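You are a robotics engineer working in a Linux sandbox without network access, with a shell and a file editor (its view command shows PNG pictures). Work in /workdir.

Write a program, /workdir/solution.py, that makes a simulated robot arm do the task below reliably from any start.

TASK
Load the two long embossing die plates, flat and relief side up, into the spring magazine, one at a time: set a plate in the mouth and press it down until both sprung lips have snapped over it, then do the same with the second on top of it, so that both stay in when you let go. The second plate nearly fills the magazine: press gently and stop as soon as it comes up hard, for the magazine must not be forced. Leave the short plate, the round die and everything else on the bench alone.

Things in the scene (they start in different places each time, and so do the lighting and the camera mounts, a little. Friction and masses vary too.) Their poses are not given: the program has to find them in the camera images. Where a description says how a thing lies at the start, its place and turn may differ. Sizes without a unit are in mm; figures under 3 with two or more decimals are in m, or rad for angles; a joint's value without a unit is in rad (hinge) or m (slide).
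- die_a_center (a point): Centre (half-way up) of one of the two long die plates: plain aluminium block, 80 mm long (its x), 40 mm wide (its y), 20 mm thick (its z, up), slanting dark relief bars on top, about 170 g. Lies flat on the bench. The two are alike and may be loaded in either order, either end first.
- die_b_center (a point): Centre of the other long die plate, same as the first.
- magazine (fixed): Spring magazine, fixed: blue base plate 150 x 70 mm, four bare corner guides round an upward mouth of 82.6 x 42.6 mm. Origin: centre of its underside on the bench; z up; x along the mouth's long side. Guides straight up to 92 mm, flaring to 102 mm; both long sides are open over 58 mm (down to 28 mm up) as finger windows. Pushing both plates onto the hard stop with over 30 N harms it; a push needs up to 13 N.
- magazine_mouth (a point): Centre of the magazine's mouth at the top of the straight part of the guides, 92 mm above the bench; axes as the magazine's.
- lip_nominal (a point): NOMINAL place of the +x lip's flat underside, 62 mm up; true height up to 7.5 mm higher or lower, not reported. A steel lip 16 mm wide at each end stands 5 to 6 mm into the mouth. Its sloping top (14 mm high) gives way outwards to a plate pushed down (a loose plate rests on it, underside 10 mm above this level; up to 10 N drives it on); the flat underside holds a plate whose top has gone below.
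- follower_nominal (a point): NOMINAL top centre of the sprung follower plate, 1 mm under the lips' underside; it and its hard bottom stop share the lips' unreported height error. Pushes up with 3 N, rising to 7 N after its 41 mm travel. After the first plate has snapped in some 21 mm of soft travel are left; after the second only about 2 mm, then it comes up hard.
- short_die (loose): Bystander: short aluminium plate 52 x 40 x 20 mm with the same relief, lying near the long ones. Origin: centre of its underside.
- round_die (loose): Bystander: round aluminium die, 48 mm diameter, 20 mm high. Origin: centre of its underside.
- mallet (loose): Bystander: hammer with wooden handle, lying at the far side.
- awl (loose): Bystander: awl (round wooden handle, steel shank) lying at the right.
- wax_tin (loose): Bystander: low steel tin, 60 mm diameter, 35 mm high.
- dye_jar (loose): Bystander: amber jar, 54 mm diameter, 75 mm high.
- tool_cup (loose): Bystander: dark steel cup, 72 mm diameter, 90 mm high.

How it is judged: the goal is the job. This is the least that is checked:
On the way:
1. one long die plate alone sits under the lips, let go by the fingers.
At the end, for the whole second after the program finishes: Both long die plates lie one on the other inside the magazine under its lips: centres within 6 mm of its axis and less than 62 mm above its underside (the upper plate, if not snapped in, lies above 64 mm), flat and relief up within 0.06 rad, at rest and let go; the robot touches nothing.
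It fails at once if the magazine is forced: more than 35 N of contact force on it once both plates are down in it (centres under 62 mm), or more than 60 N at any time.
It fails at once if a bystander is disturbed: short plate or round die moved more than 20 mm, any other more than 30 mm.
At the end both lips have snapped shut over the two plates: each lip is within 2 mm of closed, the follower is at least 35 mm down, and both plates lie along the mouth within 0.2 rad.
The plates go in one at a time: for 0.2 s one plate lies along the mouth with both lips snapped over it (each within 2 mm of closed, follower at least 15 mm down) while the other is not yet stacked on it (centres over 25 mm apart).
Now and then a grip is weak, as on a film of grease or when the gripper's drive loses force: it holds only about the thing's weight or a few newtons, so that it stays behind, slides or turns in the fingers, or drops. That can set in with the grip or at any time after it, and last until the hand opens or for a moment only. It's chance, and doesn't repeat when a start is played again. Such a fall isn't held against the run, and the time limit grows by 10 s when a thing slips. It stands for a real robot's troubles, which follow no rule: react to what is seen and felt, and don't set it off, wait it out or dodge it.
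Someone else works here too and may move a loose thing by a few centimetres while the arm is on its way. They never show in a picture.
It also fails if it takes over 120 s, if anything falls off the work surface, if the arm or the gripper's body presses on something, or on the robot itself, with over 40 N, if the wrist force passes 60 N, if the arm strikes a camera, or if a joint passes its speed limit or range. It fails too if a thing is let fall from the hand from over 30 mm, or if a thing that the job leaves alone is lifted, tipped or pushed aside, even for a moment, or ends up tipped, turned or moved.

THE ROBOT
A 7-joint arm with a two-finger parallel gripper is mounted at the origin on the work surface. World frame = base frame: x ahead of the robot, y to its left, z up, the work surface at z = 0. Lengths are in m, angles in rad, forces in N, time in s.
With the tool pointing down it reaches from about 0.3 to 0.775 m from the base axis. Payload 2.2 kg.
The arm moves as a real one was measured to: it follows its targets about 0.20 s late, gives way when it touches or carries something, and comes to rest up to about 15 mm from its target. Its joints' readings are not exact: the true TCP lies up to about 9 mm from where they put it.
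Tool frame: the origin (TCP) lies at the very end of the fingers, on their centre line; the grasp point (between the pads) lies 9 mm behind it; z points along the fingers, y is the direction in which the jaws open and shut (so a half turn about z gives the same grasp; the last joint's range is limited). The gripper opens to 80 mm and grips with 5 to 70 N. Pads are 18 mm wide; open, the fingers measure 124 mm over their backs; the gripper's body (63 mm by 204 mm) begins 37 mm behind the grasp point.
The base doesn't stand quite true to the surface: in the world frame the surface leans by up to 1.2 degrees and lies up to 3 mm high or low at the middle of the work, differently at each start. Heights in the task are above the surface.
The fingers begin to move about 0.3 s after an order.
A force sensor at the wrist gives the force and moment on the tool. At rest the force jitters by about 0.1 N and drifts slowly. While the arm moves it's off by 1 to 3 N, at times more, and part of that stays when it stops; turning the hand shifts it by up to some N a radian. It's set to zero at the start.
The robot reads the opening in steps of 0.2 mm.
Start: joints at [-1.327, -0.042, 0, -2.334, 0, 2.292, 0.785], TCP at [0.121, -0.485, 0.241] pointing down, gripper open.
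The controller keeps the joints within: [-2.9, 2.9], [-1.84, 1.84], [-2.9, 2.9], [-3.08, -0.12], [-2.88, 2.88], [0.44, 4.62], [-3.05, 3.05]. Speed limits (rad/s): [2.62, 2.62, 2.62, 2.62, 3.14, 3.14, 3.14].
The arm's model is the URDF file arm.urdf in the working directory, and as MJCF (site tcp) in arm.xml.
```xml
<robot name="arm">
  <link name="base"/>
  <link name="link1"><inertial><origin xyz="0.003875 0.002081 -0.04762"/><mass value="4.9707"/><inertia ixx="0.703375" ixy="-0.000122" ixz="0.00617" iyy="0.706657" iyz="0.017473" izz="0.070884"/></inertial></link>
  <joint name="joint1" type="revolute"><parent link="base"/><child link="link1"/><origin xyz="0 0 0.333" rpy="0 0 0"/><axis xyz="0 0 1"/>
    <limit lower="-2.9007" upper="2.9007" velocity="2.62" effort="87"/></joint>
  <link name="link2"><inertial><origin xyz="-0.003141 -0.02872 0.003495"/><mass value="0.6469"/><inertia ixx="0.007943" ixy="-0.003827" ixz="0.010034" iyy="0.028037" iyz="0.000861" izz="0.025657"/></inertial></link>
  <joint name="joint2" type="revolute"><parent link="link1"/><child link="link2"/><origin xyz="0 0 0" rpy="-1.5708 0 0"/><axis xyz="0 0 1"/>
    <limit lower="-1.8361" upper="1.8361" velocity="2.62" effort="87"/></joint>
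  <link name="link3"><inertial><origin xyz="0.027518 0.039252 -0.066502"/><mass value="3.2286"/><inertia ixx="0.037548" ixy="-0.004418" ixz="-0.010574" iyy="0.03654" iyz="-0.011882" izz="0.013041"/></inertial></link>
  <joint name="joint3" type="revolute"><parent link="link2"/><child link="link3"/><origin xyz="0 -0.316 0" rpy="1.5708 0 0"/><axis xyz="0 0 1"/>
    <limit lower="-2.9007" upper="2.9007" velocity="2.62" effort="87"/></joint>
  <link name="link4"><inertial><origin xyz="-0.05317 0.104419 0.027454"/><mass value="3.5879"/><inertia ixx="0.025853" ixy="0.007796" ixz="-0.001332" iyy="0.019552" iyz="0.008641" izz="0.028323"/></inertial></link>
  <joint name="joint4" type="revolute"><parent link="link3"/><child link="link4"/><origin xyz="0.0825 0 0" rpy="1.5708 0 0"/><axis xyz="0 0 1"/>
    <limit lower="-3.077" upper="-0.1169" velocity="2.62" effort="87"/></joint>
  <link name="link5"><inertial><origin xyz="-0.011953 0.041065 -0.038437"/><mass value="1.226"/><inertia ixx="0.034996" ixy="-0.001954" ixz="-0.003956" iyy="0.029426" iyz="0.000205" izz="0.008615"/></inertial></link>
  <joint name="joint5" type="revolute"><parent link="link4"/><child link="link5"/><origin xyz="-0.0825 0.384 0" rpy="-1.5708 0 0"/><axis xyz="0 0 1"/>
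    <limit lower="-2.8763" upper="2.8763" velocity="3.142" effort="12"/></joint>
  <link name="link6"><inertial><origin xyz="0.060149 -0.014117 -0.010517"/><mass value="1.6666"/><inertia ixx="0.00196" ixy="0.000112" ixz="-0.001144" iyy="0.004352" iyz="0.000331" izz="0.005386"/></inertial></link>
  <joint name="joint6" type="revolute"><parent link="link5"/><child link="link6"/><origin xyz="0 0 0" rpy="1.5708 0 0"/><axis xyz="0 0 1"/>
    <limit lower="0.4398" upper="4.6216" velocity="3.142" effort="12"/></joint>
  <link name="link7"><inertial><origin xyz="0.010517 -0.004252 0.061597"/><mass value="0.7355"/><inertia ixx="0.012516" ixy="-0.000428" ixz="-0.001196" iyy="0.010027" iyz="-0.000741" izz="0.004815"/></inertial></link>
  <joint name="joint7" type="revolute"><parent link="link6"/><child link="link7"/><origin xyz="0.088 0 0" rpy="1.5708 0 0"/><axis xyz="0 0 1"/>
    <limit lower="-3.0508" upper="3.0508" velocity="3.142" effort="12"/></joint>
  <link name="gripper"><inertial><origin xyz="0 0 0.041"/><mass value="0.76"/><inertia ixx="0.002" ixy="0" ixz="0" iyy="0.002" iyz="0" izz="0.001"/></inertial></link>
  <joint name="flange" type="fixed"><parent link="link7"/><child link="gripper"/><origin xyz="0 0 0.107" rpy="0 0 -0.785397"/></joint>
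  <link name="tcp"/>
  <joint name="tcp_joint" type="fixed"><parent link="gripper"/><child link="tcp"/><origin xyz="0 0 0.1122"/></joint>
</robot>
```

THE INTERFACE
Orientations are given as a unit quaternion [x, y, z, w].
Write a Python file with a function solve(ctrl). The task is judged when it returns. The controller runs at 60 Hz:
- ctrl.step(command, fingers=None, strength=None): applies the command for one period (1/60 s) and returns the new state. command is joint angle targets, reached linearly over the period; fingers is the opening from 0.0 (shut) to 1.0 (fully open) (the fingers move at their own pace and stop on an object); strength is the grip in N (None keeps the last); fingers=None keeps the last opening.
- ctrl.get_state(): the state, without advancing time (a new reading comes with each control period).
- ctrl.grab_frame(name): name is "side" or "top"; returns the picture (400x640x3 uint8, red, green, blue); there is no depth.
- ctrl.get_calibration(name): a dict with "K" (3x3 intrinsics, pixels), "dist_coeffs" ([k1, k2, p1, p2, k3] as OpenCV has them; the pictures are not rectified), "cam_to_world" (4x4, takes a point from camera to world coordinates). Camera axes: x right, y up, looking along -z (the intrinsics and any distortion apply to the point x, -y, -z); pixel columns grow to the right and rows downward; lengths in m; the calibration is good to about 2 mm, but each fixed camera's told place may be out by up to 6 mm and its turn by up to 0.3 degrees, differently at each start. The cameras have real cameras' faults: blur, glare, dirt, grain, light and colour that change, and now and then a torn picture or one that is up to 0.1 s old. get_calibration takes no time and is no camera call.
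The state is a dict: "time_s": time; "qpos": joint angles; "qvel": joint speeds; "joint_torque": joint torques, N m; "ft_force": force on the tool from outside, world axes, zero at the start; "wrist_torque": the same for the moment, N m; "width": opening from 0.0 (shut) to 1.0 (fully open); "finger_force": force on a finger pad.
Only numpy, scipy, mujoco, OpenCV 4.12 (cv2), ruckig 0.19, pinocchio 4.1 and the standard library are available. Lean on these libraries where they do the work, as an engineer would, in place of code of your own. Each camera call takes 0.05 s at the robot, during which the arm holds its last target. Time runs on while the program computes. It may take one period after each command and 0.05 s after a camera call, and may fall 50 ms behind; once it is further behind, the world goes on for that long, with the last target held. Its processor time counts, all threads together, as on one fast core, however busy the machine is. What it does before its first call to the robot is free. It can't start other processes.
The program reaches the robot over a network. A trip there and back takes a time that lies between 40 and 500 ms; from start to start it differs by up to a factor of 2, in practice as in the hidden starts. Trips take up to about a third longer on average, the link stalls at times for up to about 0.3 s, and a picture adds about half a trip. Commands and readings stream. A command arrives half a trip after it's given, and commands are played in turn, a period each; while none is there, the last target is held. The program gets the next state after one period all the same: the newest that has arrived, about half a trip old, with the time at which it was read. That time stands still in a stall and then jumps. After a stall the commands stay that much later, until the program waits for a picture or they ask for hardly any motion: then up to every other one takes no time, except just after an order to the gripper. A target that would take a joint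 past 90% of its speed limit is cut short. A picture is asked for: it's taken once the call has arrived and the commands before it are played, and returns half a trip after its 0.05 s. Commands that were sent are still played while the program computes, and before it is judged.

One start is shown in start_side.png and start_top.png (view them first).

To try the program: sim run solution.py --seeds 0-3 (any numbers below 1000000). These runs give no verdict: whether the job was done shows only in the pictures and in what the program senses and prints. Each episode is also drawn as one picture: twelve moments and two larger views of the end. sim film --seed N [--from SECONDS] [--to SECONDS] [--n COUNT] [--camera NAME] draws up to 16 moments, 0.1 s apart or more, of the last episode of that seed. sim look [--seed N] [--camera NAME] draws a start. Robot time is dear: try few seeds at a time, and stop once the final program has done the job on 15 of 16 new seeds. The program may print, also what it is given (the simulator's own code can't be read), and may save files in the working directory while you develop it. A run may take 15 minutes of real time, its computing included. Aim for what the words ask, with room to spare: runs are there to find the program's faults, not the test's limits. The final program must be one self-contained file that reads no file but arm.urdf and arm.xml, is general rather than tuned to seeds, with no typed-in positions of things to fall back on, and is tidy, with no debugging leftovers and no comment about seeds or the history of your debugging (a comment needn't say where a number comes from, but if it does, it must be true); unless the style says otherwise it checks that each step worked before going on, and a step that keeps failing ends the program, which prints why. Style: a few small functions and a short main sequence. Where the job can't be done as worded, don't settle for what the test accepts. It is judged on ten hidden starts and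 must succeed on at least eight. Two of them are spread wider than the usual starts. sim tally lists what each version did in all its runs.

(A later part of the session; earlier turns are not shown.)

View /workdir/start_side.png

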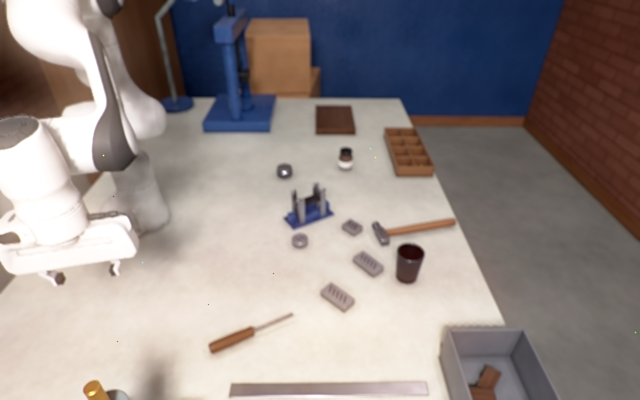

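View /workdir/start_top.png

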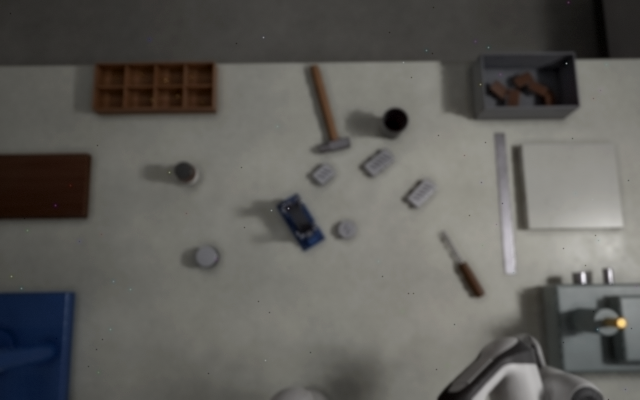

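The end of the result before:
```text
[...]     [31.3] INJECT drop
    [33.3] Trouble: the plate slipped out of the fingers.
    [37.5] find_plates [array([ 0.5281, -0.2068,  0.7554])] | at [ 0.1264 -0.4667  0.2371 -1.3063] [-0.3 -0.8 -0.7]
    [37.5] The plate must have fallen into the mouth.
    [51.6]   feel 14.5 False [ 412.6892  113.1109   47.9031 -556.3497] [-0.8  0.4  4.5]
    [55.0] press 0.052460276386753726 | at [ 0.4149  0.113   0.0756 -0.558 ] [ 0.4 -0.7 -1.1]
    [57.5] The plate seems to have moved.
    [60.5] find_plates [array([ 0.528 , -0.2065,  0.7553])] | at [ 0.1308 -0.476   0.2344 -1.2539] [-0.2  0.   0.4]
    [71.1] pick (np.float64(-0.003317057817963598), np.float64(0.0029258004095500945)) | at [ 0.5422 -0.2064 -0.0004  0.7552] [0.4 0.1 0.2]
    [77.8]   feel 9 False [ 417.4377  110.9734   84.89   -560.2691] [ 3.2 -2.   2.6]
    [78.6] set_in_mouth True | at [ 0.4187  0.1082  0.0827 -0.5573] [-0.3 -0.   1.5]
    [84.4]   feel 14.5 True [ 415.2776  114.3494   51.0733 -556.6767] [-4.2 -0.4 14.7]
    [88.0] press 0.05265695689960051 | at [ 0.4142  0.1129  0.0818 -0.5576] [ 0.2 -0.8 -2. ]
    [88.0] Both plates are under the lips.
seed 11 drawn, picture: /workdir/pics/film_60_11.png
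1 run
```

```bash
cd /workdir && cp hooks0.py hooks.py && cat -n solution.py | sed -n 1,400p
```

```bash
cd /workdir && cat -n solution.py | sed -n 400,800p; cat mkdev.py hooks0.py; sim tally | tail -40
```

```text
     1	"""Load the two long die plates into the spring magazine.
     2	
     3	The cameras find the magazine and the plates. The fingers then feel the magazine, which tells where it
     4	really is for the arm and by how much the cameras are out. Each plate is picked up, set on the lips,
     5	let go, and pressed home with the shut fingertips.
     6	
     7	Poses are (x, y, yaw) for things and (x, y, z, yaw) for the hand, in a frame level with the bench.
     8	"""
     9	from collections import deque, namedtuple
    10	from itertools import islice
    11	
    12	import cv2
    13	import mujoco
    14	import numpy as np
    15	from scipy.optimize import least_squares
    16	from scipy.spatial.transform import Rotation
    17	
    18	cv2.setNumThreads(1)
    19	
    20	DT = 1 / 60
    21	TRIES = 4
    22	HOVER = 0.15        # fingertip height for travelling and for looking under the hand
    23	OPEN = 0.056        # finger opening round a plate: no wider, to spare its neighbours
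    24	HARD = 14.5         # N; more than a push needs, well short of harming the magazine
    25	
    26	
    27	class Failed(Exception):
    28	    """A step did not work, and may be tried again."""
    29	
    30	
    31	class Blocked(Failed):
    32	    """The hand came down on something."""
    33	
    34	
    35	class GaveUp(Exception):
    36	    """There is no use in going on."""
    37	
    38	
    39	# ---------------------------------------------------------------- shapes
    40	
    41	def place(pose, points):
    42	    """Points given in the frame at pose, in bench coordinates."""
    43	    c, s = np.cos(pose[2]), np.sin(pose[2])
    44	    return np.asarray(points, float) @ [[c, s, 0], [-s, c, 0], [0, 0, 1]] + [pose[0], pose[1], 0]
    45	
    46	
    47	def local(pose, points):
    48	    """Bench points in the frame at pose."""
    49	    return place((0, 0, -pose[2]), points - np.r_[pose[:2], 0])
    50	
    51	
    52	def box(length, width, z0, z1, at=(0, 0, 0)):
    53	    return place(at, [(x * length / 2, y * width / 2, z) for z in (z0, z1) for x in (1, -1) for y in (1, -1)])
    54	
    55	
    56	def cylinder(diameter, z0, z1):
    57	    turn = np.arange(16) * np.pi / 8
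    58	    return np.array([(diameter / 2 * np.cos(a), diameter / 2 * np.sin(a), z) for z in (z0, z1) for a in turn])
    59	
    60	
    61	def plate_shape(length, bars):
    62	    sides = [(-0.3, [box(length, 0.04, z, 0.02)]) for z in (0, 0.007, 0.014)]
    63	    relief = [box(0.022, 0.003, 0.0205, 0.0205, ((i - (bars - 1) / 2) * 0.012, 0, 2.17)) for i in range(bars)]
    64	    return sides + [(-0.15, [box(length, 0.04, 0.02, 0.02)]), (-0.5, relief)]
    65	
    66	
    67	# A shape is a list of layers, painted in turn: (usual shade against the bench, convex parts).
    68	PLATE, SHORT_PLATE = plate_shape(0.08, 5), plate_shape(0.052, 3)
    69	MAGAZINE = [(-0.7, [box(0.15, 0.07, 0, 0.005)]),
    70	            (-0.6, [box(0.139, 0.029, 0.005, 0.029)]),
    71	            (-0.6, [box(0.06, 0.042, 0.005, 0.028)]),
    72	            (-0.75, [box(0.082, 0.032, 0.06, 0.061)]),
    73	            (-0.4, [box(0.015, 0.006, 0.01, 0.093, (x, 0.022, 0)) for x in (-0.037, 0.037)]),
    74	            (-0.4, [box(0.008, 0.016, 0.062, 0.076, (x, 0, 0)) for x in (-0.049, 0.049)]),
    75	            (-0.3, [box(0.015, 0.006, 0.01, 0.093, (x, -0.022, 0)) for x in (-0.037, 0.037)])]
    76	CUP = [(-0.7, [cylinder(0.072, 0, 0.09)]), (-0.9, [cylinder(0.066, 0.09, 0.09)])]
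    77	
    78	
    79	# ---------------------------------------------------------------- vision
    80	
    81	CELL = 0.003        # the searched part of the bench, as a grid at the height of a plate's top
    82	GRID = np.dstack(np.meshgrid(np.arange(0.27, 0.87, CELL), np.arange(-0.51, 0.45, CELL), 0.02))
    83	YAWS = np.radians(np.arange(-90, 90, 10))
    84	BLUR = {"top": 1.6, "side": 1.3}    # pixels
    85	BIAS = np.array([0.001, -0.0025])   # mean error of a plate's fitted place against the magazine's, found by touch
    86	
    87	# quality: share of the pictures' detail that the shape explains; relief: the part its last layer explains.
    88	# offset: of the side view from the top view; shadow: where it falls, per unit of height.
    89	Fit = namedtuple("Fit", "pose offset shadow quality relief")
    90	
    91	
    92	class View:
    93	    """One camera's picture, with the means to draw shapes as that camera sees them."""
    94	
    95	    def __init__(self, ctrl, name, world_to_bench, frames):
    96	        image = np.mean([ctrl.grab_frame(name) for _ in range(frames)], axis=0, dtype=np.float32)
    97	        median = cv2.medianBlur(image, 3)
    98	        speck = np.abs(image - median)
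    99	        self.image = np.where(speck > 12 + 3 * cv2.medianBlur(speck, 3), median, image)
   100	        calibration = ctrl.get_calibration(name)
   101	        self.pose = world_to_bench @ calibration["cam_to_world"]
   102	        self.K, self.lens, self.blur = calibration["K"], calibration["dist_coeffs"], BLUR[name]
   103	
   104	    def project(self, points):
   105	        c = (points - self.pose[:3, 3]) @ self.pose[:3, :3] * [1, -1, -1]
   106	        x, y = c[..., 0] / c[..., 2], c[..., 1] / c[..., 2]
   107	        k1, k2, p1, p2, k3 = self.lens
   108	        r = x * x + y * y
   109	        g = 1 + r * (k1 + r * (k2 + r * k3))
   110	        u, v = x * g + 2 * p1 * x * y + p2 * (r + 2 * x * x), y * g + p1 * (r + 2 * y * y) + 2 * p2 * x * y
   111	        return np.float32(np.stack([u, v], -1) * self.K.diagonal()[:2] + self.K[:2, 2])
   112	
   113	    def sample(self, uv):
   114	        return cv2.remap(self.image, uv, None, cv2.INTER_LINEAR, borderMode=cv2.BORDER_REPLICATE)
   115	
   116	    def tint(self):
   117	        """How much darker and how much bluer than the bench each place on GRID is."""
   118	        plan = self.sample(self.project(GRID))
   119	        ratio = (cv2.GaussianBlur(plan, (0, 0), 3) + 3) / (cv2.medianBlur(np.uint8(plan), 61) + 3.0)
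   120	        return 1 - ratio.mean(2), (ratio[..., 2] - ratio[..., 0]) / ratio.mean(2)
   121	
   122	    def clutter(self):
   123	        """0 where GRID shows bare bench, up to 1 where it shows edges."""
   124	        plan = cv2.GaussianBlur(self.sample(self.project(GRID)).mean(2), (0, 0), 1)
   125	        edges = cv2.GaussianBlur(np.abs(detail(np.log(plan + 5), 3)), (0, 0), 2)
   126	        return np.clip((edges - 2 * np.median(edges)) / 0.015, 0, 1)
   127	
   128	    def cover(self, points, uv, soft):
   129	        """How much of each pixel uv the convex hull of the points covers."""
   130	        hull = cv2.convexHull(self.project(points))[:, 0]
   131	        edge = np.roll(hull, -1, 0) - hull
   132	        normal = edge[:, ::-1] * np.float32([-0.85, 0.85]) / (soft * np.hypot(*edge.T)[:, None])
   133	        depth = normal @ uv.reshape(-1, 2).T - (normal * hull).sum(1)[:, None]
   134	        return (0.5 + 0.5 * np.tanh(depth)).prod(0).reshape(uv.shape[:2])
   135	
   136	    def layers(self, shape, pose, shadow, uv, soft):
   137	        """One mask per shade: the dark halo, the cast shadow, then the shape's own layers."""
   138	        body = place(pose, shape[0][1][0])
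   139	        foot = body * [1, 1, 0]
   140	        masks = [self.cover(foot, uv, 3), self.cover(foot + body[:, 2:] * [*shadow, 0], uv, soft + 0.3)]
   141	        for _, parts in shape:
   142	            mask = np.minimum(sum(self.cover(place(pose, part), uv, soft) for part in parts), 1)
   143	            masks = [m * (1 - mask) for m in masks] + [mask]
   144	        return np.dstack(masks)
   145	
   146	
   147	def shades(shape):
   148	    return np.float32([-0.15, -0.3] + [shade for shade, _ in shape])
   149	
   150	
   151	def detail(image, size):
   152	    return image - cv2.GaussianBlur(image, (0, 0), size)
   153	
   154	
   155	def distance_to(pose):
   156	    return np.linalg.norm(GRID[..., :2] - pose[:2], axis=2)
   157	
   158	
   159	def match(view, shape, yaws, size, sheens):
   160	    """Correlation of the picture with the shape, for every yaw and every place on GRID."""
   161	    uv = view.project(GRID)
   162	    plan = view.sample(uv).mean(2)
   163	    plan = detail(plan / cv2.GaussianBlur(plan + 3, (0, 0), 20), size)
   164	    row, col = np.array(plan.shape) // 2
   165	    n = int((np.abs(shape[0][1][0]).max() * 1.6 + 0.005) / CELL)
   166	    window = uv[row - n:row + n + 1, col - n:col + n + 1]
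   167	    scores = []
   168	    for yaw in yaws:
   169	        pose = (*GRID[row, col, :2], yaw)
   170	        inside = np.float32(view.cover(place(pose, shape[0][1][0]), window, 2) > 0.1)
   171	        layers = view.layers(shape, pose, (0, 0.5), window, view.blur)
   172	        templates = [detail(layers @ shades(shape) + s * layers[..., -2:].sum(2), size) * inside for s in sheens]
   173	        best = np.max([cv2.filter2D(plan, -1, t / np.linalg.norm(t)) for t in templates], axis=0)
   174	        scores.append(best / np.sqrt(cv2.filter2D(plan ** 2, -1, inside) + inside.sum() * 0.005 ** 2))
   175	    return np.array(scores)
   176	
   177	
   178	def candidates(views, shape, bonus, sizes, play, yaws=YAWS, sheens=(0,)):
   179	    """Rough poses of the shape, likeliest first, each with the side view's offset (up to play cells)."""
   180	    top, side = (match(view, shape, yaws, size, sheens) for view, size in zip(views, sizes))
   181	    nx, ny = play
   182	    score = top + np.array([cv2.dilate(s, np.ones((2 * ny + 1, 2 * nx + 1))) for s in side]) + bonus
   183	    score[:, :ny] = score[:, :, :nx] = -np.inf
   184	    while True:
   185	        k, row, col = np.unravel_index(score.argmax(), score.shape)
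   186	        pose = np.r_[GRID[row, col, :2], yaws[k]]
   187	        peak = cv2.minMaxLoc(side[k, row - ny:row + ny + 1, col - nx:col + nx + 1])[3]
   188	        yield pose, np.subtract(peak, play) * CELL
   189	        score[:, distance_to(pose) < 0.05] = -np.inf
   190	
   191	
   192	def refine(views, shape, pose, offset, shadow=(0, 0.6), within=None):
   193	    """Fit the shape to the part of both pictures that it covers, or that the shape within would."""
   194	    start = np.r_[pose, shadow, offset]
   195	    unit = np.array([0.002, 0.002, 0.04, 0.2, 0.2, 0.002, 0.002])
   196	    pull = np.array([0, 0, 0, 0.05, 0.05, 5, 5])
   197	    ridge = 0.03                            # keeps the shades near the usual ones
   198	
   199	    def patch(k, view):
   200	        body = place(pose + k * np.r_[offset, 0], np.vstack([part for _, parts in within or shape for part in parts]))
   201	        outline = view.project(body).astype(int)
   202	        (u0, v0), (u1, v1) = outline.min(0) - 9, outline.max(0) + 10
   203	        uv = np.float32(np.dstack(np.meshgrid(np.arange(u0, u1), np.arange(v0, v1))))
   204	        weight = np.minimum(6 * view.cover(body, uv, 2.5), 1)
   205	        seen = detail(cv2.GaussianBlur(view.sample(uv).mean(2), (0, 0), 0.6), 2.5) * weight
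   206	        return k, view, uv, weight[..., None], seen.ravel() / (np.linalg.norm(seen) + 1e-6)
   207	
   208	    def misfit(shape, p, k, view, uv, weight, seen):
   209	        layers = view.layers(shape, p[:3] + k * np.r_[p[5:], 0], p[3:5], uv, 0.45)
   210	        A = (detail(cv2.GaussianBlur(layers, (0, 0), np.hypot(view.blur, 0.6)), 2.5) * weight).reshape(len(seen), -1)
   211	        usual = A @ shades(shape)
   212	        size = np.linalg.norm(usual) + 1e-6
   213	        rest = seen * size - usual
   214	        change = np.linalg.solve(A.T @ A + ridge * np.eye(A.shape[1]), A.T @ rest)
   215	        return np.r_[rest - A @ change, np.sqrt(ridge) * change] / size
   216	
   217	    def residual(x, shape=shape):
   218	        p = start + (x - 1) * unit
   219	        return np.concatenate([misfit(shape, p, *args) for args in patches] + [pull * (p - start)])
   220	
   221	    patches = [patch(k, view) for k, view in enumerate(views)]
   222	    fit = least_squares(residual, np.ones(7), diff_step=0.03, ftol=2e-3, max_nfev=15)
   223	    p = start + (fit.x - 1) * unit
   224	    return Fit(p[:3], p[5:], p[3:5], 1 - fit.cost, np.sum(residual(fit.x, shape[:-1]) ** 2) / 2 - fit.cost)
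   225	
   226	
   227	def find_magazine(views):
   228	    """The magazine's pose in the top view, and how far off the side view has it."""
   229	    blue = np.clip(cv2.dilate(views[1].tint()[1], np.ones((17, 13))), -0.3, 0.3)
   230	    rough = next(candidates(views, MAGAZINE, blue - (distance_to((0, 0)) > 0.8), (6, 6), (7, 10)))
   231	    fit = refine(views, MAGAZINE, *refine(views, MAGAZINE, *rough)[:3])
   232	    if fit.quality < 0.45:
   233	        raise Failed("cannot make out the magazine")
   234	    return fit.pose, fit.offset
   235	
   236	
   237	def find_plates(views, magazine, count):
   238	    """Poses of up to count long plates lying flat on the bench."""
   239	    dark, blue = views[0].tint()
   240	    bonus = -3 * np.maximum(np.abs(dark) - 0.3, 0) - 3 * np.maximum(np.abs(blue) - 0.12, 0)
   241	    bonus -= 1.0 * (distance_to((0, 0)) > 0.8) + (distance_to(magazine) < 0.06)
   242	    plates = []
   243	    for rough in islice(candidates(views, PLATE, bonus, (2.5, 4), (2, 3), sheens=(-0.12, 0.22)), 6):
   244	        fit = max((refine(views, PLATE, *rough, (x, 0.6)) for x in (-0.6, 0.6)), key=lambda fit: fit.quality)
   245	        fit = refine(views, PLATE, *fit[:3])
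   246	        new = all(np.linalg.norm(fit.pose[:2] - p[:2]) > 0.035 for p in plates)
   247	        if new and fit.quality > 0.7 and fit.relief > 0.02 and np.linalg.norm(fit.offset - BIAS) < 0.013:
   248	            if fit.quality > refine(views, SHORT_PLATE, *fit[:3], within=PLATE).quality + 0.08:
   249	                plates.append(fit.pose + np.r_[BIAS, 0])
   250	        if len(plates) == count:
   251	            break
   252	    return plates
   253	
   254	
   255	def find_cup(views, magazine):
   256	    bonus = sum(view.tint()[0] for view in views) - 2.0 * ((distance_to(magazine) < 0.1) | (distance_to((0, 0)) > 0.87))
   257	    pose, _ = next(candidates(views, CUP, bonus, (8, 8), (2, 3), yaws=[0]))
   258	    return refine(views, CUP, pose, np.zeros(2)).pose
   259	
   260	
   261	def displacement(before, after, plate):
   262	    """How far the plate has moved between two pictures of one camera, and how alike it looks."""
   263	    def patch(view, margin):
   264	        x, y = np.meshgrid(np.arange(-61 - margin, 62 + margin), np.arange(-41 - margin, 42 + margin))
   265	        uv = view.project(place(plate, np.dstack([x, y, np.full(x.shape, 20)]) / 1000))
   266	        return detail(cv2.GaussianBlur(view.sample(uv).mean(2), (0, 0), 1.5), 7)[15:-15, 15:-15]
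   267	
   268	    scores = cv2.matchTemplate(patch(after, 20), patch(before, 0), cv2.TM_CCOEFF_NORMED)
   269	    _, likeness, _, at = cv2.minMaxLoc(scores)
   270	    return np.hypot(*np.subtract(at, 20)) / 1000, likeness
   271	
   272	
   273	# ---------------------------------------------------------------- arm
   274	
   275	# The drives behave like springs at the joints and at the flange, with dry friction (fitted to logged moves).
   276	JOINT_SPRINGS = np.diag([40, 30, 50, 25, 35, 25, 10])
   277	FLANGE_SPRINGS = np.diag([400, 400, 400, 15, 15, 15])
   278	FRICTION = np.array([0.75, 1.08, 0.55, 0.8, 1.15, 0.58, 0.38])
   279	FRICTION_BIAS = np.array([-0.2, -0.95, -0.05, 0.17, 0, 0.04, 0])
   280	SAG = 0.005         # the fingertips touch the bench at about this reading
   281	FLANGE = 0.1122     # behind the TCP
   282	SENSOR = 0.2192     # behind the TCP; the point about which the wrist moment is given
   283	
   284	
   285	def pointing_down(yaw):
   286	    return Rotation.from_euler("xz", [np.pi, yaw])
   287	
   288	
   289	class Arm:
   290	    """Moves the hand, pointing down, in the bench frame, making up for friction and give."""
   291	
   292	    def __init__(self, ctrl):
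   293	        self.ctrl, self.state = ctrl, ctrl.get_state()
   294	        self.model = mujoco.MjModel.from_xml_path("arm.xml")
   295	        self.data = mujoco.MjData(self.model)
   296	        self.q = np.array(self.state["qpos"])
   297	        self.world_to_bench = self.level()
   298	        self.goal = self.where()
   299	        self.home = self.goal.copy()
   300	        self.goals = deque([self.goal], maxlen=50)
   301	        self.wrenches = deque([np.zeros(6)], maxlen=12)
   302	        self.zero, self.trim = np.zeros(6), np.zeros(6)
   303	        self.heading = np.zeros(7)      # -1..1: the way each joint last turned
   304	        self.load = 0.0                 # upward contact force, smoothed
   305	        self.feeling = False
   306	
   307	    def level(self):
   308	        """Find the base's lean from the torques that hold the arm up, and lean the model by as much."""
   309	        def holding(gravity):
   310	            self.model.opt.gravity[:], self.data.qpos[:] = gravity, self.q
   311	            mujoco.mj_forward(self.model, self.data)
   312	            return self.data.qfrc_bias.copy()
   313	
   314	        unknowns = np.column_stack([holding((1, 0, 0)), holding((0, 1, 0)), self.kinematics(self.q)[2][3:5].T])
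   315	        gx, gy = np.linalg.lstsq(unknowns, self.state["joint_torque"] - holding((0, 0, -9.81)), rcond=None)[0][:2]
   316	        lean = Rotation.from_rotvec(np.array([-gy, gx, 0]) / 9.81)
   317	        middle = np.r_[GRID[..., :2].mean((0, 1)), 0]
   318	        transform = np.eye(4)
   319	        transform[:3, :3], transform[:3, 3] = lean.as_matrix(), middle - lean.apply(middle)
   320	        self.model.body_pos[1] = transform[:3] @ np.r_[self.model.body_pos[1], 1] - [0, 0, SAG]
   321	        self.model.body_quat[1] = lean.as_quat(scalar_first=True)
   322	        return transform
   323	
   324	    def kinematics(self, q):
   325	        """The TCP's position, rotation matrix and Jacobian."""
   326	        self.data.qpos[:] = q
   327	        mujoco.mj_kinematics(self.model, self.data)
   328	        mujoco.mj_comPos(self.model, self.data)
   329	        jacobian = np.zeros((6, 7))
   330	        mujoco.mj_jacSite(self.model, self.data, jacobian[:3], jacobian[3:], 0)
   331	        return self.data.site_xpos[0].copy(), self.data.site_xmat[0].reshape(3, 3).copy(), jacobian
   332	
   333	    def error(self, q, goal):
   334	        """Shift and turn from the hand at q to the goal, and the Jacobian."""
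   335	        position, rotation, jacobian = self.kinematics(q)
   336	        turn = pointing_down(goal[3]) * Rotation.from_matrix(rotation.T)
   337	        return np.r_[goal[:3] - position, turn.as_rotvec()], jacobian
   338	
   339	    def where(self):
   340	        position, rotation, _ = self.kinematics(self.state["qpos"])
   341	        return np.r_[position, np.arctan2(rotation[1, 0], rotation[0, 0])]
   342	
   343	    def opening(self):
   344	        return 0.08 * self.state["width"]
   345	
   346	    def wrench(self):
   347	        """Contact force and moment since the last tare."""
   348	        return np.mean(list(self.wrenches)[-4:], axis=0) - self.zero
   349	
   350	    def contact(self):
   351	        """Where, from the TCP, the upward contact force acts."""
   352	        force, moment = np.split(self.wrench(), 2)
   353	        return np.cross([0, 0, 1], moment + np.cross([0, 0, SENSOR], force)) / max(force[2], 1)
   354	
   355	    def tare(self):
   356	        self.zero = np.mean(self.wrenches, axis=0)
   357	
   358	    def step(self, goal, **gripper):
   359	        """One control period towards goal."""
   360	        self.goal = np.array(goal, float)
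   361	        self.goals.append(self.goal)
   362	        force = self.wrench()[:3] if self.feeling else np.zeros(3)
   363	        self.load += 0.12 * (max(force[2], 0) - self.load)
   364	        low, high = np.min(self.goals, axis=0), np.max(self.goals, axis=0)
   365	        if np.linalg.norm(force) < 2 and np.delete(high - low, 2).max() < 0.03:
   366	            on_time = np.clip(self.where(), low, high)  # only the error that lag cannot explain is trimmed
   367	            self.trim = np.clip(self.trim + 0.6 * DT * self.error(self.state["qpos"], on_time)[0], -0.02, 0.02)
   368	
   369	        error, J = self.error(self.q, self.goal)
   370	        inverse = np.linalg.pinv(J)
   371	        untwist = -0.1 * self.q * [0, 0, 1, 0, 1, 0, 0]
   372	        turn = inverse @ (error + self.trim - J @ untwist) + untwist
   373	        self.q = self.q + turn
   374	        self.heading = np.clip(self.heading + turn / 0.002, -1, 1)
   375	
   376	        Jf = np.vstack([J[:3] + np.cross(J[3:].T, [0, 0, FLANGE]).T, J[3:]])
   377	        give = np.linalg.inv(JOINT_SPRINGS + Jf.T @ FLANGE_SPRINGS @ Jf)
   378	        bend = give @ J[2] * self.load  # undone, but for its straight upward part
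   379	        command = self.q + give @ (FRICTION * self.heading + FRICTION_BIAS) - bend + inverse[:, 2] * (J[2] @ bend)
   380	        self.state = self.ctrl.step(command + 0.07 * turn / DT, **gripper)
   381	        self.wrenches.append(np.r_[self.state["ft_force"], self.state["wrist_torque"]])
   382	
   383	    def wait(self, seconds, until=lambda: False):
   384	        for _ in range(int(seconds / DT)):
   385	            if until():
   386	                return True
   387	            self.step(self.goal)
   388	        return False
   389	
   390	    def move(self, goal, speed=0.3, check=lambda: None):
   391	        """A smooth straight move at the given mean speed."""
   392	        start, way = self.goal, np.asarray(goal) - self.goal
   393	        length = max(np.linalg.norm(way[:3]), 0.25 * abs(way[3]))
   394	        steps = int(max(length / speed, 3.2 * np.sqrt(length), 0.2) / DT)
   395	        for u in np.arange(1, steps + 1) / steps:
   396	            self.step(start + way * u ** 3 * (10 - 15 * u + 6 * u * u))
   397	            check()
   398	
   399	    def settle(self, tolerance=0.0015):
   400	        def there():
```

```text
   400	        def there():
   401	            error = self.error(self.state["qpos"], self.goal)[0] * [1, 1, 0.5, 0.1, 0.1, 0.1]
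   402	            return np.linalg.norm(error) < tolerance and np.abs(self.state["qvel"]).max() < 0.02
   403	        self.wait(1.5, there)
   404	
   405	    def ease(self):
   406	        """Stop pushing and stay where the hand is."""
   407	        self.move(np.r_[self.where()[:3], self.goal[3]])
   408	
   409	    def go_to(self, height, **options):
   410	        """Move straight up or down through free space."""
   411	        self.feeling = False
   412	        self.move(np.r_[self.goal[:2], height, self.goal[3]], **options)
   413	
   414	    def feel(self, way, speed, limit, until=lambda: False, linger=0.6):
   415	        """Creep by way until the force against it passes limit. Returns whether it did."""
   416	        self.feeling = True
   417	        start, length = self.goal, np.linalg.norm(way)
   418	        direction = np.asarray(way) / length
   419	        for t in np.arange(DT, length / speed + DT + linger, DT):
   420	            self.step(start + np.r_[direction * min(speed * t, length), 0])
   421	            if -self.wrench()[:3] @ direction > limit:
   422	                return True
   423	            if until():
   424	                break
   425	        return False
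   426	
   427	    def lower(self, height, speed, limit, **options):
   428	        return self.feel((0, 0, height - self.goal[2]), speed, limit, **options)
   429	
   430	    def fingers(self, opening, strength=None):
   431	        self.step(self.goal, fingers=opening / 0.08, strength=strength)
   432	
   433	    def spread(self, opening):
   434	        self.fingers(opening)
   435	        if not self.wait(2.5, lambda: abs(self.opening() - opening) < 0.003):
   436	            raise Failed("the fingers are blocked")
   437	
   438	    def clamp(self, strength):
   439	        """Shut the fingers until they stop. Returns the opening."""
   440	        start, recent = self.opening(), deque(maxlen=15)
   441	        self.fingers(0, strength)
   442	
   443	        def stopped():
   444	            recent.append((self.state["time_s"], self.opening()))
   445	            duration, travel = np.subtract(recent[-1], recent[0])
   446	            return self.opening() < start - 0.002 and duration > 0.15 and travel > -0.0005
   447	        self.wait(2.5, stopped)
   448	        return self.opening()
   449	
   450	
   451	def hand_over(pose, height):
   452	    """The hand pose over a thing, turned whichever way suits the last joint."""
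   453	    easy = np.arctan2(pose[1], pose[0]) + 0.3
   454	    return np.r_[pose[:2], height, easy + (pose[2] - easy + np.pi / 2) % np.pi - np.pi / 2]
   455	
   456	
   457	# ---------------------------------------------------------------- scene
   458	
   459	class Scene:
   460	    """What the cameras have seen. Poses are the top camera's; adding shift gives the arm's."""
   461	
   462	    def __init__(self, arm):
   463	        self.arm, self.side_offset, self.shift = arm, np.zeros(2), np.zeros(3)
   464	        self.bumps = []     # places where the hand came down on something unseen
   465	        self.views = self.view("top", 2), self.view("side", 2)
   466	        self.magazine, self.side_offset = find_magazine(self.views)
   467	        self.views[1].pose[:2, 3] -= self.side_offset
   468	        self.survey(2)
   469	
   470	    def view(self, name, frames):
   471	        view = View(self.arm.ctrl, name, self.arm.world_to_bench, frames)
   472	        if name == "side":
   473	            view.pose[:2, 3] -= self.side_offset
   474	        return view
   475	
   476	    def survey(self, count):
   477	        """Find the plates, and the outlines of what is tall enough to meet the gripper's body."""
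   478	        guides = np.array([(x, y, 0) for x in np.linspace(-0.055, 0.055, 12) for y in (-0.03, 0.03)])
   479	        cup = find_cup(self.views, self.magazine)
   480	        self.tall = np.vstack([place(self.magazine, guides), place(cup, cylinder(0.08, 0, 0)), *self.bumps])
   481	        self.plates = sorted(find_plates(self.views, self.magazine, count), key=lambda p: self.room(p) < 0)
   482	
   483	    def look_again(self, count):
   484	        self.arm.move(self.arm.home)
   485	        self.views = self.view("top", 2), self.view("side", 2)
   486	        self.survey(count)
   487	
   488	    def has_moved(self, plate):
   489	        distance, likeness = displacement(self.views[1], self.view("side", 1), plate)
   490	        return distance > 0.0025 or likeness < 0.6
   491	
   492	    def room(self, pose):
   493	        """Spare room round the gripper's body with the hand down at pose."""
   494	        return (np.abs(local(pose, self.tall)[:, :2]) - (0.036, 0.108)).max(1).min()
   495	
   496	    def way_out(self, plate):
   497	        """The barest way by which to slide a plate to where it can be gripped, and the hand's yaw for that."""
   498	        near = distance_to(plate) < 0.16
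   499	        clutter = np.minimum(*(view.clutter() for view in self.views))[near]
   500	
   501	        def inside(pose, length, width):
   502	            return (np.abs(local(pose, GRID[near])[:, :2]) < (length / 2, width / 2)).all(1)
   503	
   504	        options = []
   505	        for angle in np.arange(24) * np.pi / 12:
   506	            swept = np.zeros(len(clutter), bool)
   507	            for length in np.arange(0.01, 0.11, 0.01):
   508	                way = length * np.array([np.cos(angle), np.sin(angle), 0])
   509	                swept |= inside(plate + way, 0.095, 0.055)
   510	                if self.room(plate + way) > 0.008 and 0.36 < np.hypot(*(plate + way)[:2]) < 0.74:
   511	                    needed = (swept | inside(plate + way, 0.035, 0.1)) & ~inside(plate, 0.095, 0.055)
   512	                    options.append((clutter[needed].sum() + 500 * length, way))
   513	                    break
   514	        if not options:
   515	            raise Failed("a plate is hemmed in")
   516	        way = min(options, key=lambda option: option[0])[1]
   517	        return way, max(YAWS, key=lambda yaw: min(self.room(np.r_[p[:2], yaw]) for p in (plate, plate + way)))
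   518	
   519	
   520	# ---------------------------------------------------------------- task
   521	
   522	def feel_magazine(arm, seen):
   523	    """Touch both edges of the finger windows, then pinch the follower. Returns the magazine's pose."""
   524	    above = hand_over(seen, 0.12)
   525	    along = place((0, 0, above[3]), (1, 0, 0))
   526	    arm.fingers(0.046)
   527	    arm.move(above)
   528	    arm.settle(0.003)
   529	    arm.tare()
   530	    if arm.lower(0.08, 0.04, 4):
   531	        raise Failed("the fingers landed on the magazine's guides")
   532	    edges = []
   533	    for way in (along, -along):
   534	        if not arm.feel(0.065 * way, 0.025, 3):
   535	            raise Failed("felt no guide where the magazine was seen")
   536	        edges.append(arm.where()[:3])
   537	        arm.move(np.r_[edges[-1] - 0.015 * way, above[3]])
   538	    if not 0.025 < (edges[0] - edges[1]) @ along < 0.048:
   539	        raise Failed("the finger windows did not feel right")
   540	    centre = np.mean(edges, axis=0)
   541	    arm.fingers(0.078)
   542	    arm.move(np.r_[centre, above[3]])
   543	    for height in (0.049, 0.056, 0.042):    # until the follower is level with the pads
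   544	        arm.spread(0.078)
   545	        arm.lower(height, 0.04, 4, linger=0.3)
   546	        if 0.032 < arm.clamp(20) < 0.04:
   547	            break
   548	    else:
   549	        raise Failed("felt no follower where the magazine was seen")
   550	    pulled = arm.where()[:3] - centre
   551	    centre += pulled - along * (pulled @ along)
   552	    arm.fingers(OPEN)
   553	    arm.move(np.r_[centre, above[3]])
   554	    arm.spread(OPEN)
   555	    arm.go_to(HOVER)
   556	    return np.r_[centre[:2], above[3]]
   557	
   558	
   559	def touch_down(arm, height):
   560	    """Lower the fingertips onto a surface expected at height. Returns where it was."""
   561	    arm.tare()
   562	    arm.go_to(0.065)    # the gripper's body is still above everything
   563	    if not arm.lower(height + 0.028, 0.045, 6, linger=0):
   564	        arm.lower(height - 0.02, 0.025, 4)
   565	    found = arm.where()[2]
   566	    if found > height + 0.011:
   567	        raise Blocked(f"the hand stopped {1000 * (found - height):.0f} mm above where it should")
   568	    return found
   569	
   570	
   571	def slide(arm, way):
   572	    """Drag the plate under the shut fingers along the bench."""
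   573	    touch_down(arm, 0.02)
   574	    arm.wait(0.4)
   575	    blocked = arm.feel(way, 0.035, 8)
   576	    arm.ease()
   577	    arm.go_to(HOVER)
   578	    if blocked:
   579	        raise Failed("the plate would not slide")
   580	
   581	
   582	def approach(arm, scene, count):
   583	    """Bring the open hand over a plate that is still where it was seen and can be gripped."""
   584	    doubted = []
   585	    for _ in range(TRIES):
   586	        if scene.plates:
   587	            plate = scene.plates[0]
   588	            way, yaw = scene.way_out(plate) if scene.room(plate) < 0 else (None, plate[2])
   589	            arm.fingers(OPEN if way is None else 0)
   590	            arm.move(hand_over(np.r_[plate[:2], yaw] + scene.shift, HOVER))
   591	            arm.settle(0.003)
   592	            false_alarm = any(np.linalg.norm((plate - other)[:2]) < 0.002 for other in doubted)
   593	            if not false_alarm and scene.has_moved(plate):
   594	                print("The plate seems to have moved.")
   595	                doubted.append(plate)
   596	            elif way is None:
   597	                return
   598	            else:
   599	                print("Sliding the plate to where it can be gripped.")
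   600	                slide(arm, way)
   601	        scene.look_again(count)
   602	    raise GaveUp("found no plate lying flat that could be gripped")
   603	
   604	
   605	def pick(arm):
   606	    """Grip the plate under the hand. Returns the heights of the bench and of the fingertips over it."""
   607	    bench = touch_down(arm, 0)
   608	    arm.go_to(bench + 0.002)
   609	    if abs(arm.clamp(50) - 0.04) > 0.003:
   610	        raise Failed("missed the plate")
   611	    return bench, arm.where()[2] - bench
   612	
   613	
   614	def set_in_mouth(arm, magazine, base):
   615	    """Carry the plate over and let it go on the lips. Returns whether it went in.
   616	
   617	    base is the height that the fingertips had with the plate on the bench.
   618	    """
   619	    def held():
   620	        if arm.opening() < 0.035:
   621	            raise Failed("the plate slipped out of the fingers")
   622	
   623	    def inside():
   624	        return arm.where()[2] < base + 0.087
   625	
   626	    above = hand_over(magazine, base + 0.125)
   627	    along = place((0, 0, above[3]), (1, 0, 0))
   628	    arm.go_to(base + 0.13, check=held)
   629	    for _ in range(3):
   630	        arm.move(above, speed=0.25, check=held)
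   631	        arm.settle()
   632	        held()
   633	        arm.tare()
   634	        arm.lower(base + 0.055, 0.025, 9, until=lambda: inside() and arm.wrench()[2] > 2.5)
   635	        if inside():
   636	            arm.fingers(OPEN)
   637	            arm.ease()
   638	            arm.spread(OPEN)
   639	            return True
   640	        print("The plate caught on the guides.")
   641	        above[:3] -= 0.005 * np.sign(arm.contact() @ along) * along
   642	        arm.go_to(above[2])
   643	    return False
   644	
   645	
   646	def put_back(arm, above):
   647	    arm.move(above, speed=0.25)
   648	    arm.settle(0.003)
   649	    arm.tare()
   650	    arm.go_to(0.065)
   651	    arm.lower(-0.02, 0.03, 5)
   652	
   653	
   654	def fetch(arm, scene, magazine, count):
   655	    """Get one of the count plates on the bench into the mouth. Returns the bench's height."""
   656	    for _ in range(TRIES):
   657	        bench = None
   658	        try:
   659	            approach(arm, scene, count)
   660	            spot = arm.goal
   661	            bench, grip = pick(arm)
   662	            if set_in_mouth(arm, magazine, bench + grip):
   663	                scene.plates.pop(0)
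   664	                return bench
   665	            put_back(arm, spot)
   666	            raise Failed("the plate would not enter the mouth")
   667	        except Failed as trouble:
   668	            if isinstance(trouble, Blocked):
   669	                scene.bumps.append((arm.where()[:3] + arm.contact() - scene.shift) * [1, 1, 0])
   670	            back_off(arm, trouble)
   671	        by_mouth = np.linalg.norm(arm.goal[:2] - magazine[:2]) < 0.06
   672	        scene.look_again(count)
   673	        if bench is not None and by_mouth and len(scene.plates) < count:
   674	            print("The plate must have fallen into the mouth.")
   675	            arm.move(hand_over(magazine, HOVER))
   676	            return bench
   677	    raise GaveUp("could not bring a plate to the magazine")
   678	
   679	
   680	def press(arm, magazine, bench, lips):
   681	    """Press the plate in the mouth under the lips, whose height is None if not yet known. Returns it."""
   682	    def feel_top(start):
   683	        arm.move(hand_over(magazine, start))
   684	        arm.spread(0)
   685	        arm.settle(0.004)
   686	        arm.tare()
   687	        if not arm.lower(bench + 0.035, 0.025, 2):
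   688	            raise GaveUp("there is no plate in the magazine")
   689	        return arm.where()[2]
   690	
   691	    loose = feel_top(max(bench + 0.109, arm.goal[2]))
   692	    if lips is None:    # the lips close 30 mm below a loose plate's top; go a little further
   693	        deep, home = min(loose - 0.034, bench + 0.066), min(loose - 0.016, bench + 0.075)
   694	    else:               # the second plate comes up hard before it gets this deep
   695	        deep, home = lips - 0.008, lips + 0.004
   696	    for _ in range(TRIES):
   697	        hard = arm.lower(deep - 0.045, 0.015, HARD, until=lambda: arm.where()[2] < deep)
   698	        if lips is not None and not hard:
   699	            raise GaveUp("the magazine holds only one plate")
   700	        arm.go_to(arm.where()[2] + 0.022)
   701	        top = feel_top(arm.goal[2])
   702	        if top < home:
   703	            arm.go_to(HOVER)
   704	            return top
   705	        print("The plate is not under the lips yet.")
   706	    raise GaveUp("the lips will not close over the plate")
   707	
   708	
   709	def back_off(arm, trouble):
   710	    print(f"Trouble: {trouble}.")
   711	    arm.fingers(OPEN)
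   712	    if arm.feeling:
   713	        arm.ease()
   714	    arm.spread(OPEN)
   715	    arm.go_to(max(HOVER, arm.goal[2]))
   716	
   717	
   718	def retry(arm, step):
   719	    for _ in range(TRIES):
   720	        try:
   721	            return step()
   722	        except Failed as trouble:
   723	            back_off(arm, trouble)
   724	    raise GaveUp("cannot locate the magazine")
   725	
   726	
   727	def solve(ctrl):
   728	    arm = Arm(ctrl)
   729	    try:
   730	        scene = retry(arm, lambda: Scene(arm))
   731	        magazine = retry(arm, lambda: feel_magazine(arm, scene.magazine))
   732	        scene.shift[:2] = (magazine - scene.magazine)[:2]
   733	        lips = None
   734	        for count in (2, 1):
   735	            bench = fetch(arm, scene, magazine, count)
   736	            lips = press(arm, magazine, bench, lips)
   737	        print("Both plates are under the lips.")
   738	    except (Failed, GaveUp) as why:
   739	        print(f"Stopped: {why}.")
   740	        arm.go_to(max(HOVER, arm.goal[2]))
   741	    arm.wait(0.5)
s=open('solution.py').read()+'''

import pickle as _pk, builtins as _b
np.set_printoptions(precision=4,suppress=True,linewidth=200)
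_solve=solve;_L=[];_F=[];_A=[]
_step=Arm.step
def _s(self,goal,**k):
    _step(self,goal,**k);_A[:]=[self];_L.append((self.state,self.goal,self.trim,self.q,self.zero,self.load))
Arm.step=_s
def print(*a): _b.print('[%.1f]'%(_A[0].state['time_s'] if _A else 0),*a)
class _C:
    def __init__(s,c):s.c=c;s.cmd=[]
    def __getattr__(s,n):return getattr(s.c,n)
    def step(s,q,**k):s.cmd.append(q);return s.c.step(q,**k)
    def grab_frame(s,n):f=s.c.grab_frame(n);_F.append((len(_L),n,f));return f
'''+(open('hooks.py').read() if __import__('os').path.exists('hooks.py') else '')+'''
def solve(ctrl):
    c=_C(ctrl);cal={n:ctrl.get_calibration(n) for n in('top','side')};s0=ctrl.get_state();k=int(abs(cal['top']['cam_to_world'][0][3])*1e6);print('log',k)
    try:_solve(c)
    finally:_pk.dump((_L,_F,cal,c.cmd,s0),open('logs/%d.pkl'%k,'wb'))
'''
open('dev.py','w').write(s)
def _wrap(n,f=lambda r:r):
    g=globals()[n]
    def w(*a,**k):r=g(*a,**k);print(n,f(r),'| at',_A[0].where() if _A else '',_A[0].wrench()[:3].round(1) if _A else '');return r
    globals()[n]=w
for _n in('find_magazine','find_plates','feel_magazine','displacement','pick','set_in_mouth','press','slide'):_wrap(_n)
_feel=Arm.feel
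def _f(s,way,speed,limit,**k):
    r=_feel(s,way,speed,limit,**k)
    if limit in(2,9,HARD): print('  feel',limit,r,s.where()*1e3,s.wrench()[:3].round(1))
    return r
Arm.feel=_f
version 1, grab.py: 12 runs, on seeds 0-11; peak wrist force 0 N, highest fall 0 mm, largest shift of a thing to be left alone 0 mm
version 2, exp1.py: 1 runs, on seeds 3; peak wrist force 14 N, highest fall 0 mm, largest shift of a thing to be left alone 0 mm
version 3, grab.py: 28 runs, on seeds 12-39; peak wrist force 0 N, highest fall 0 mm, largest shift of a thing to be left alone 0 mm
version 4, dev.py: 1 runs, on seeds 3; peak wrist force 22 N, highest fall 0 mm, largest shift of a thing to be left alone 0 mm
version 5, dev.py: 3 runs, on seeds 7,22,37; peak wrist force 11 N, highest fall 0 mm, largest shift of a thing to be left alone 0 mm
version 6, dev.py: 4 runs, on seeds 6-7,22,29; peak wrist force 20 N, highest fall 0 mm, largest shift of a thing to be left alone 0 mm
version 7, dev.py: 8 runs, on seeds 1,4,6,10,12,15,21,34; peak wrist force 20 N, highest fall 1 mm, largest shift of a thing to be left alone 0 mm
version 8, dev.py: 1 runs, on seeds 9; peak wrist force 20 N, highest fall 1 mm, largest shift of a thing to be left alone 0 mm
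version 9, dev.py: 1 runs, on seeds 7; peak wrist force 19 N, highest fall 1 mm, largest shift of a thing to be left alone 0 mm
version 10, dev.py: 1 runs, on seeds 11; peak wrist force 21 N, highest fall 18 mm, largest shift of a thing to be left alone 0 mm
The program as it stands hasn't run.
```

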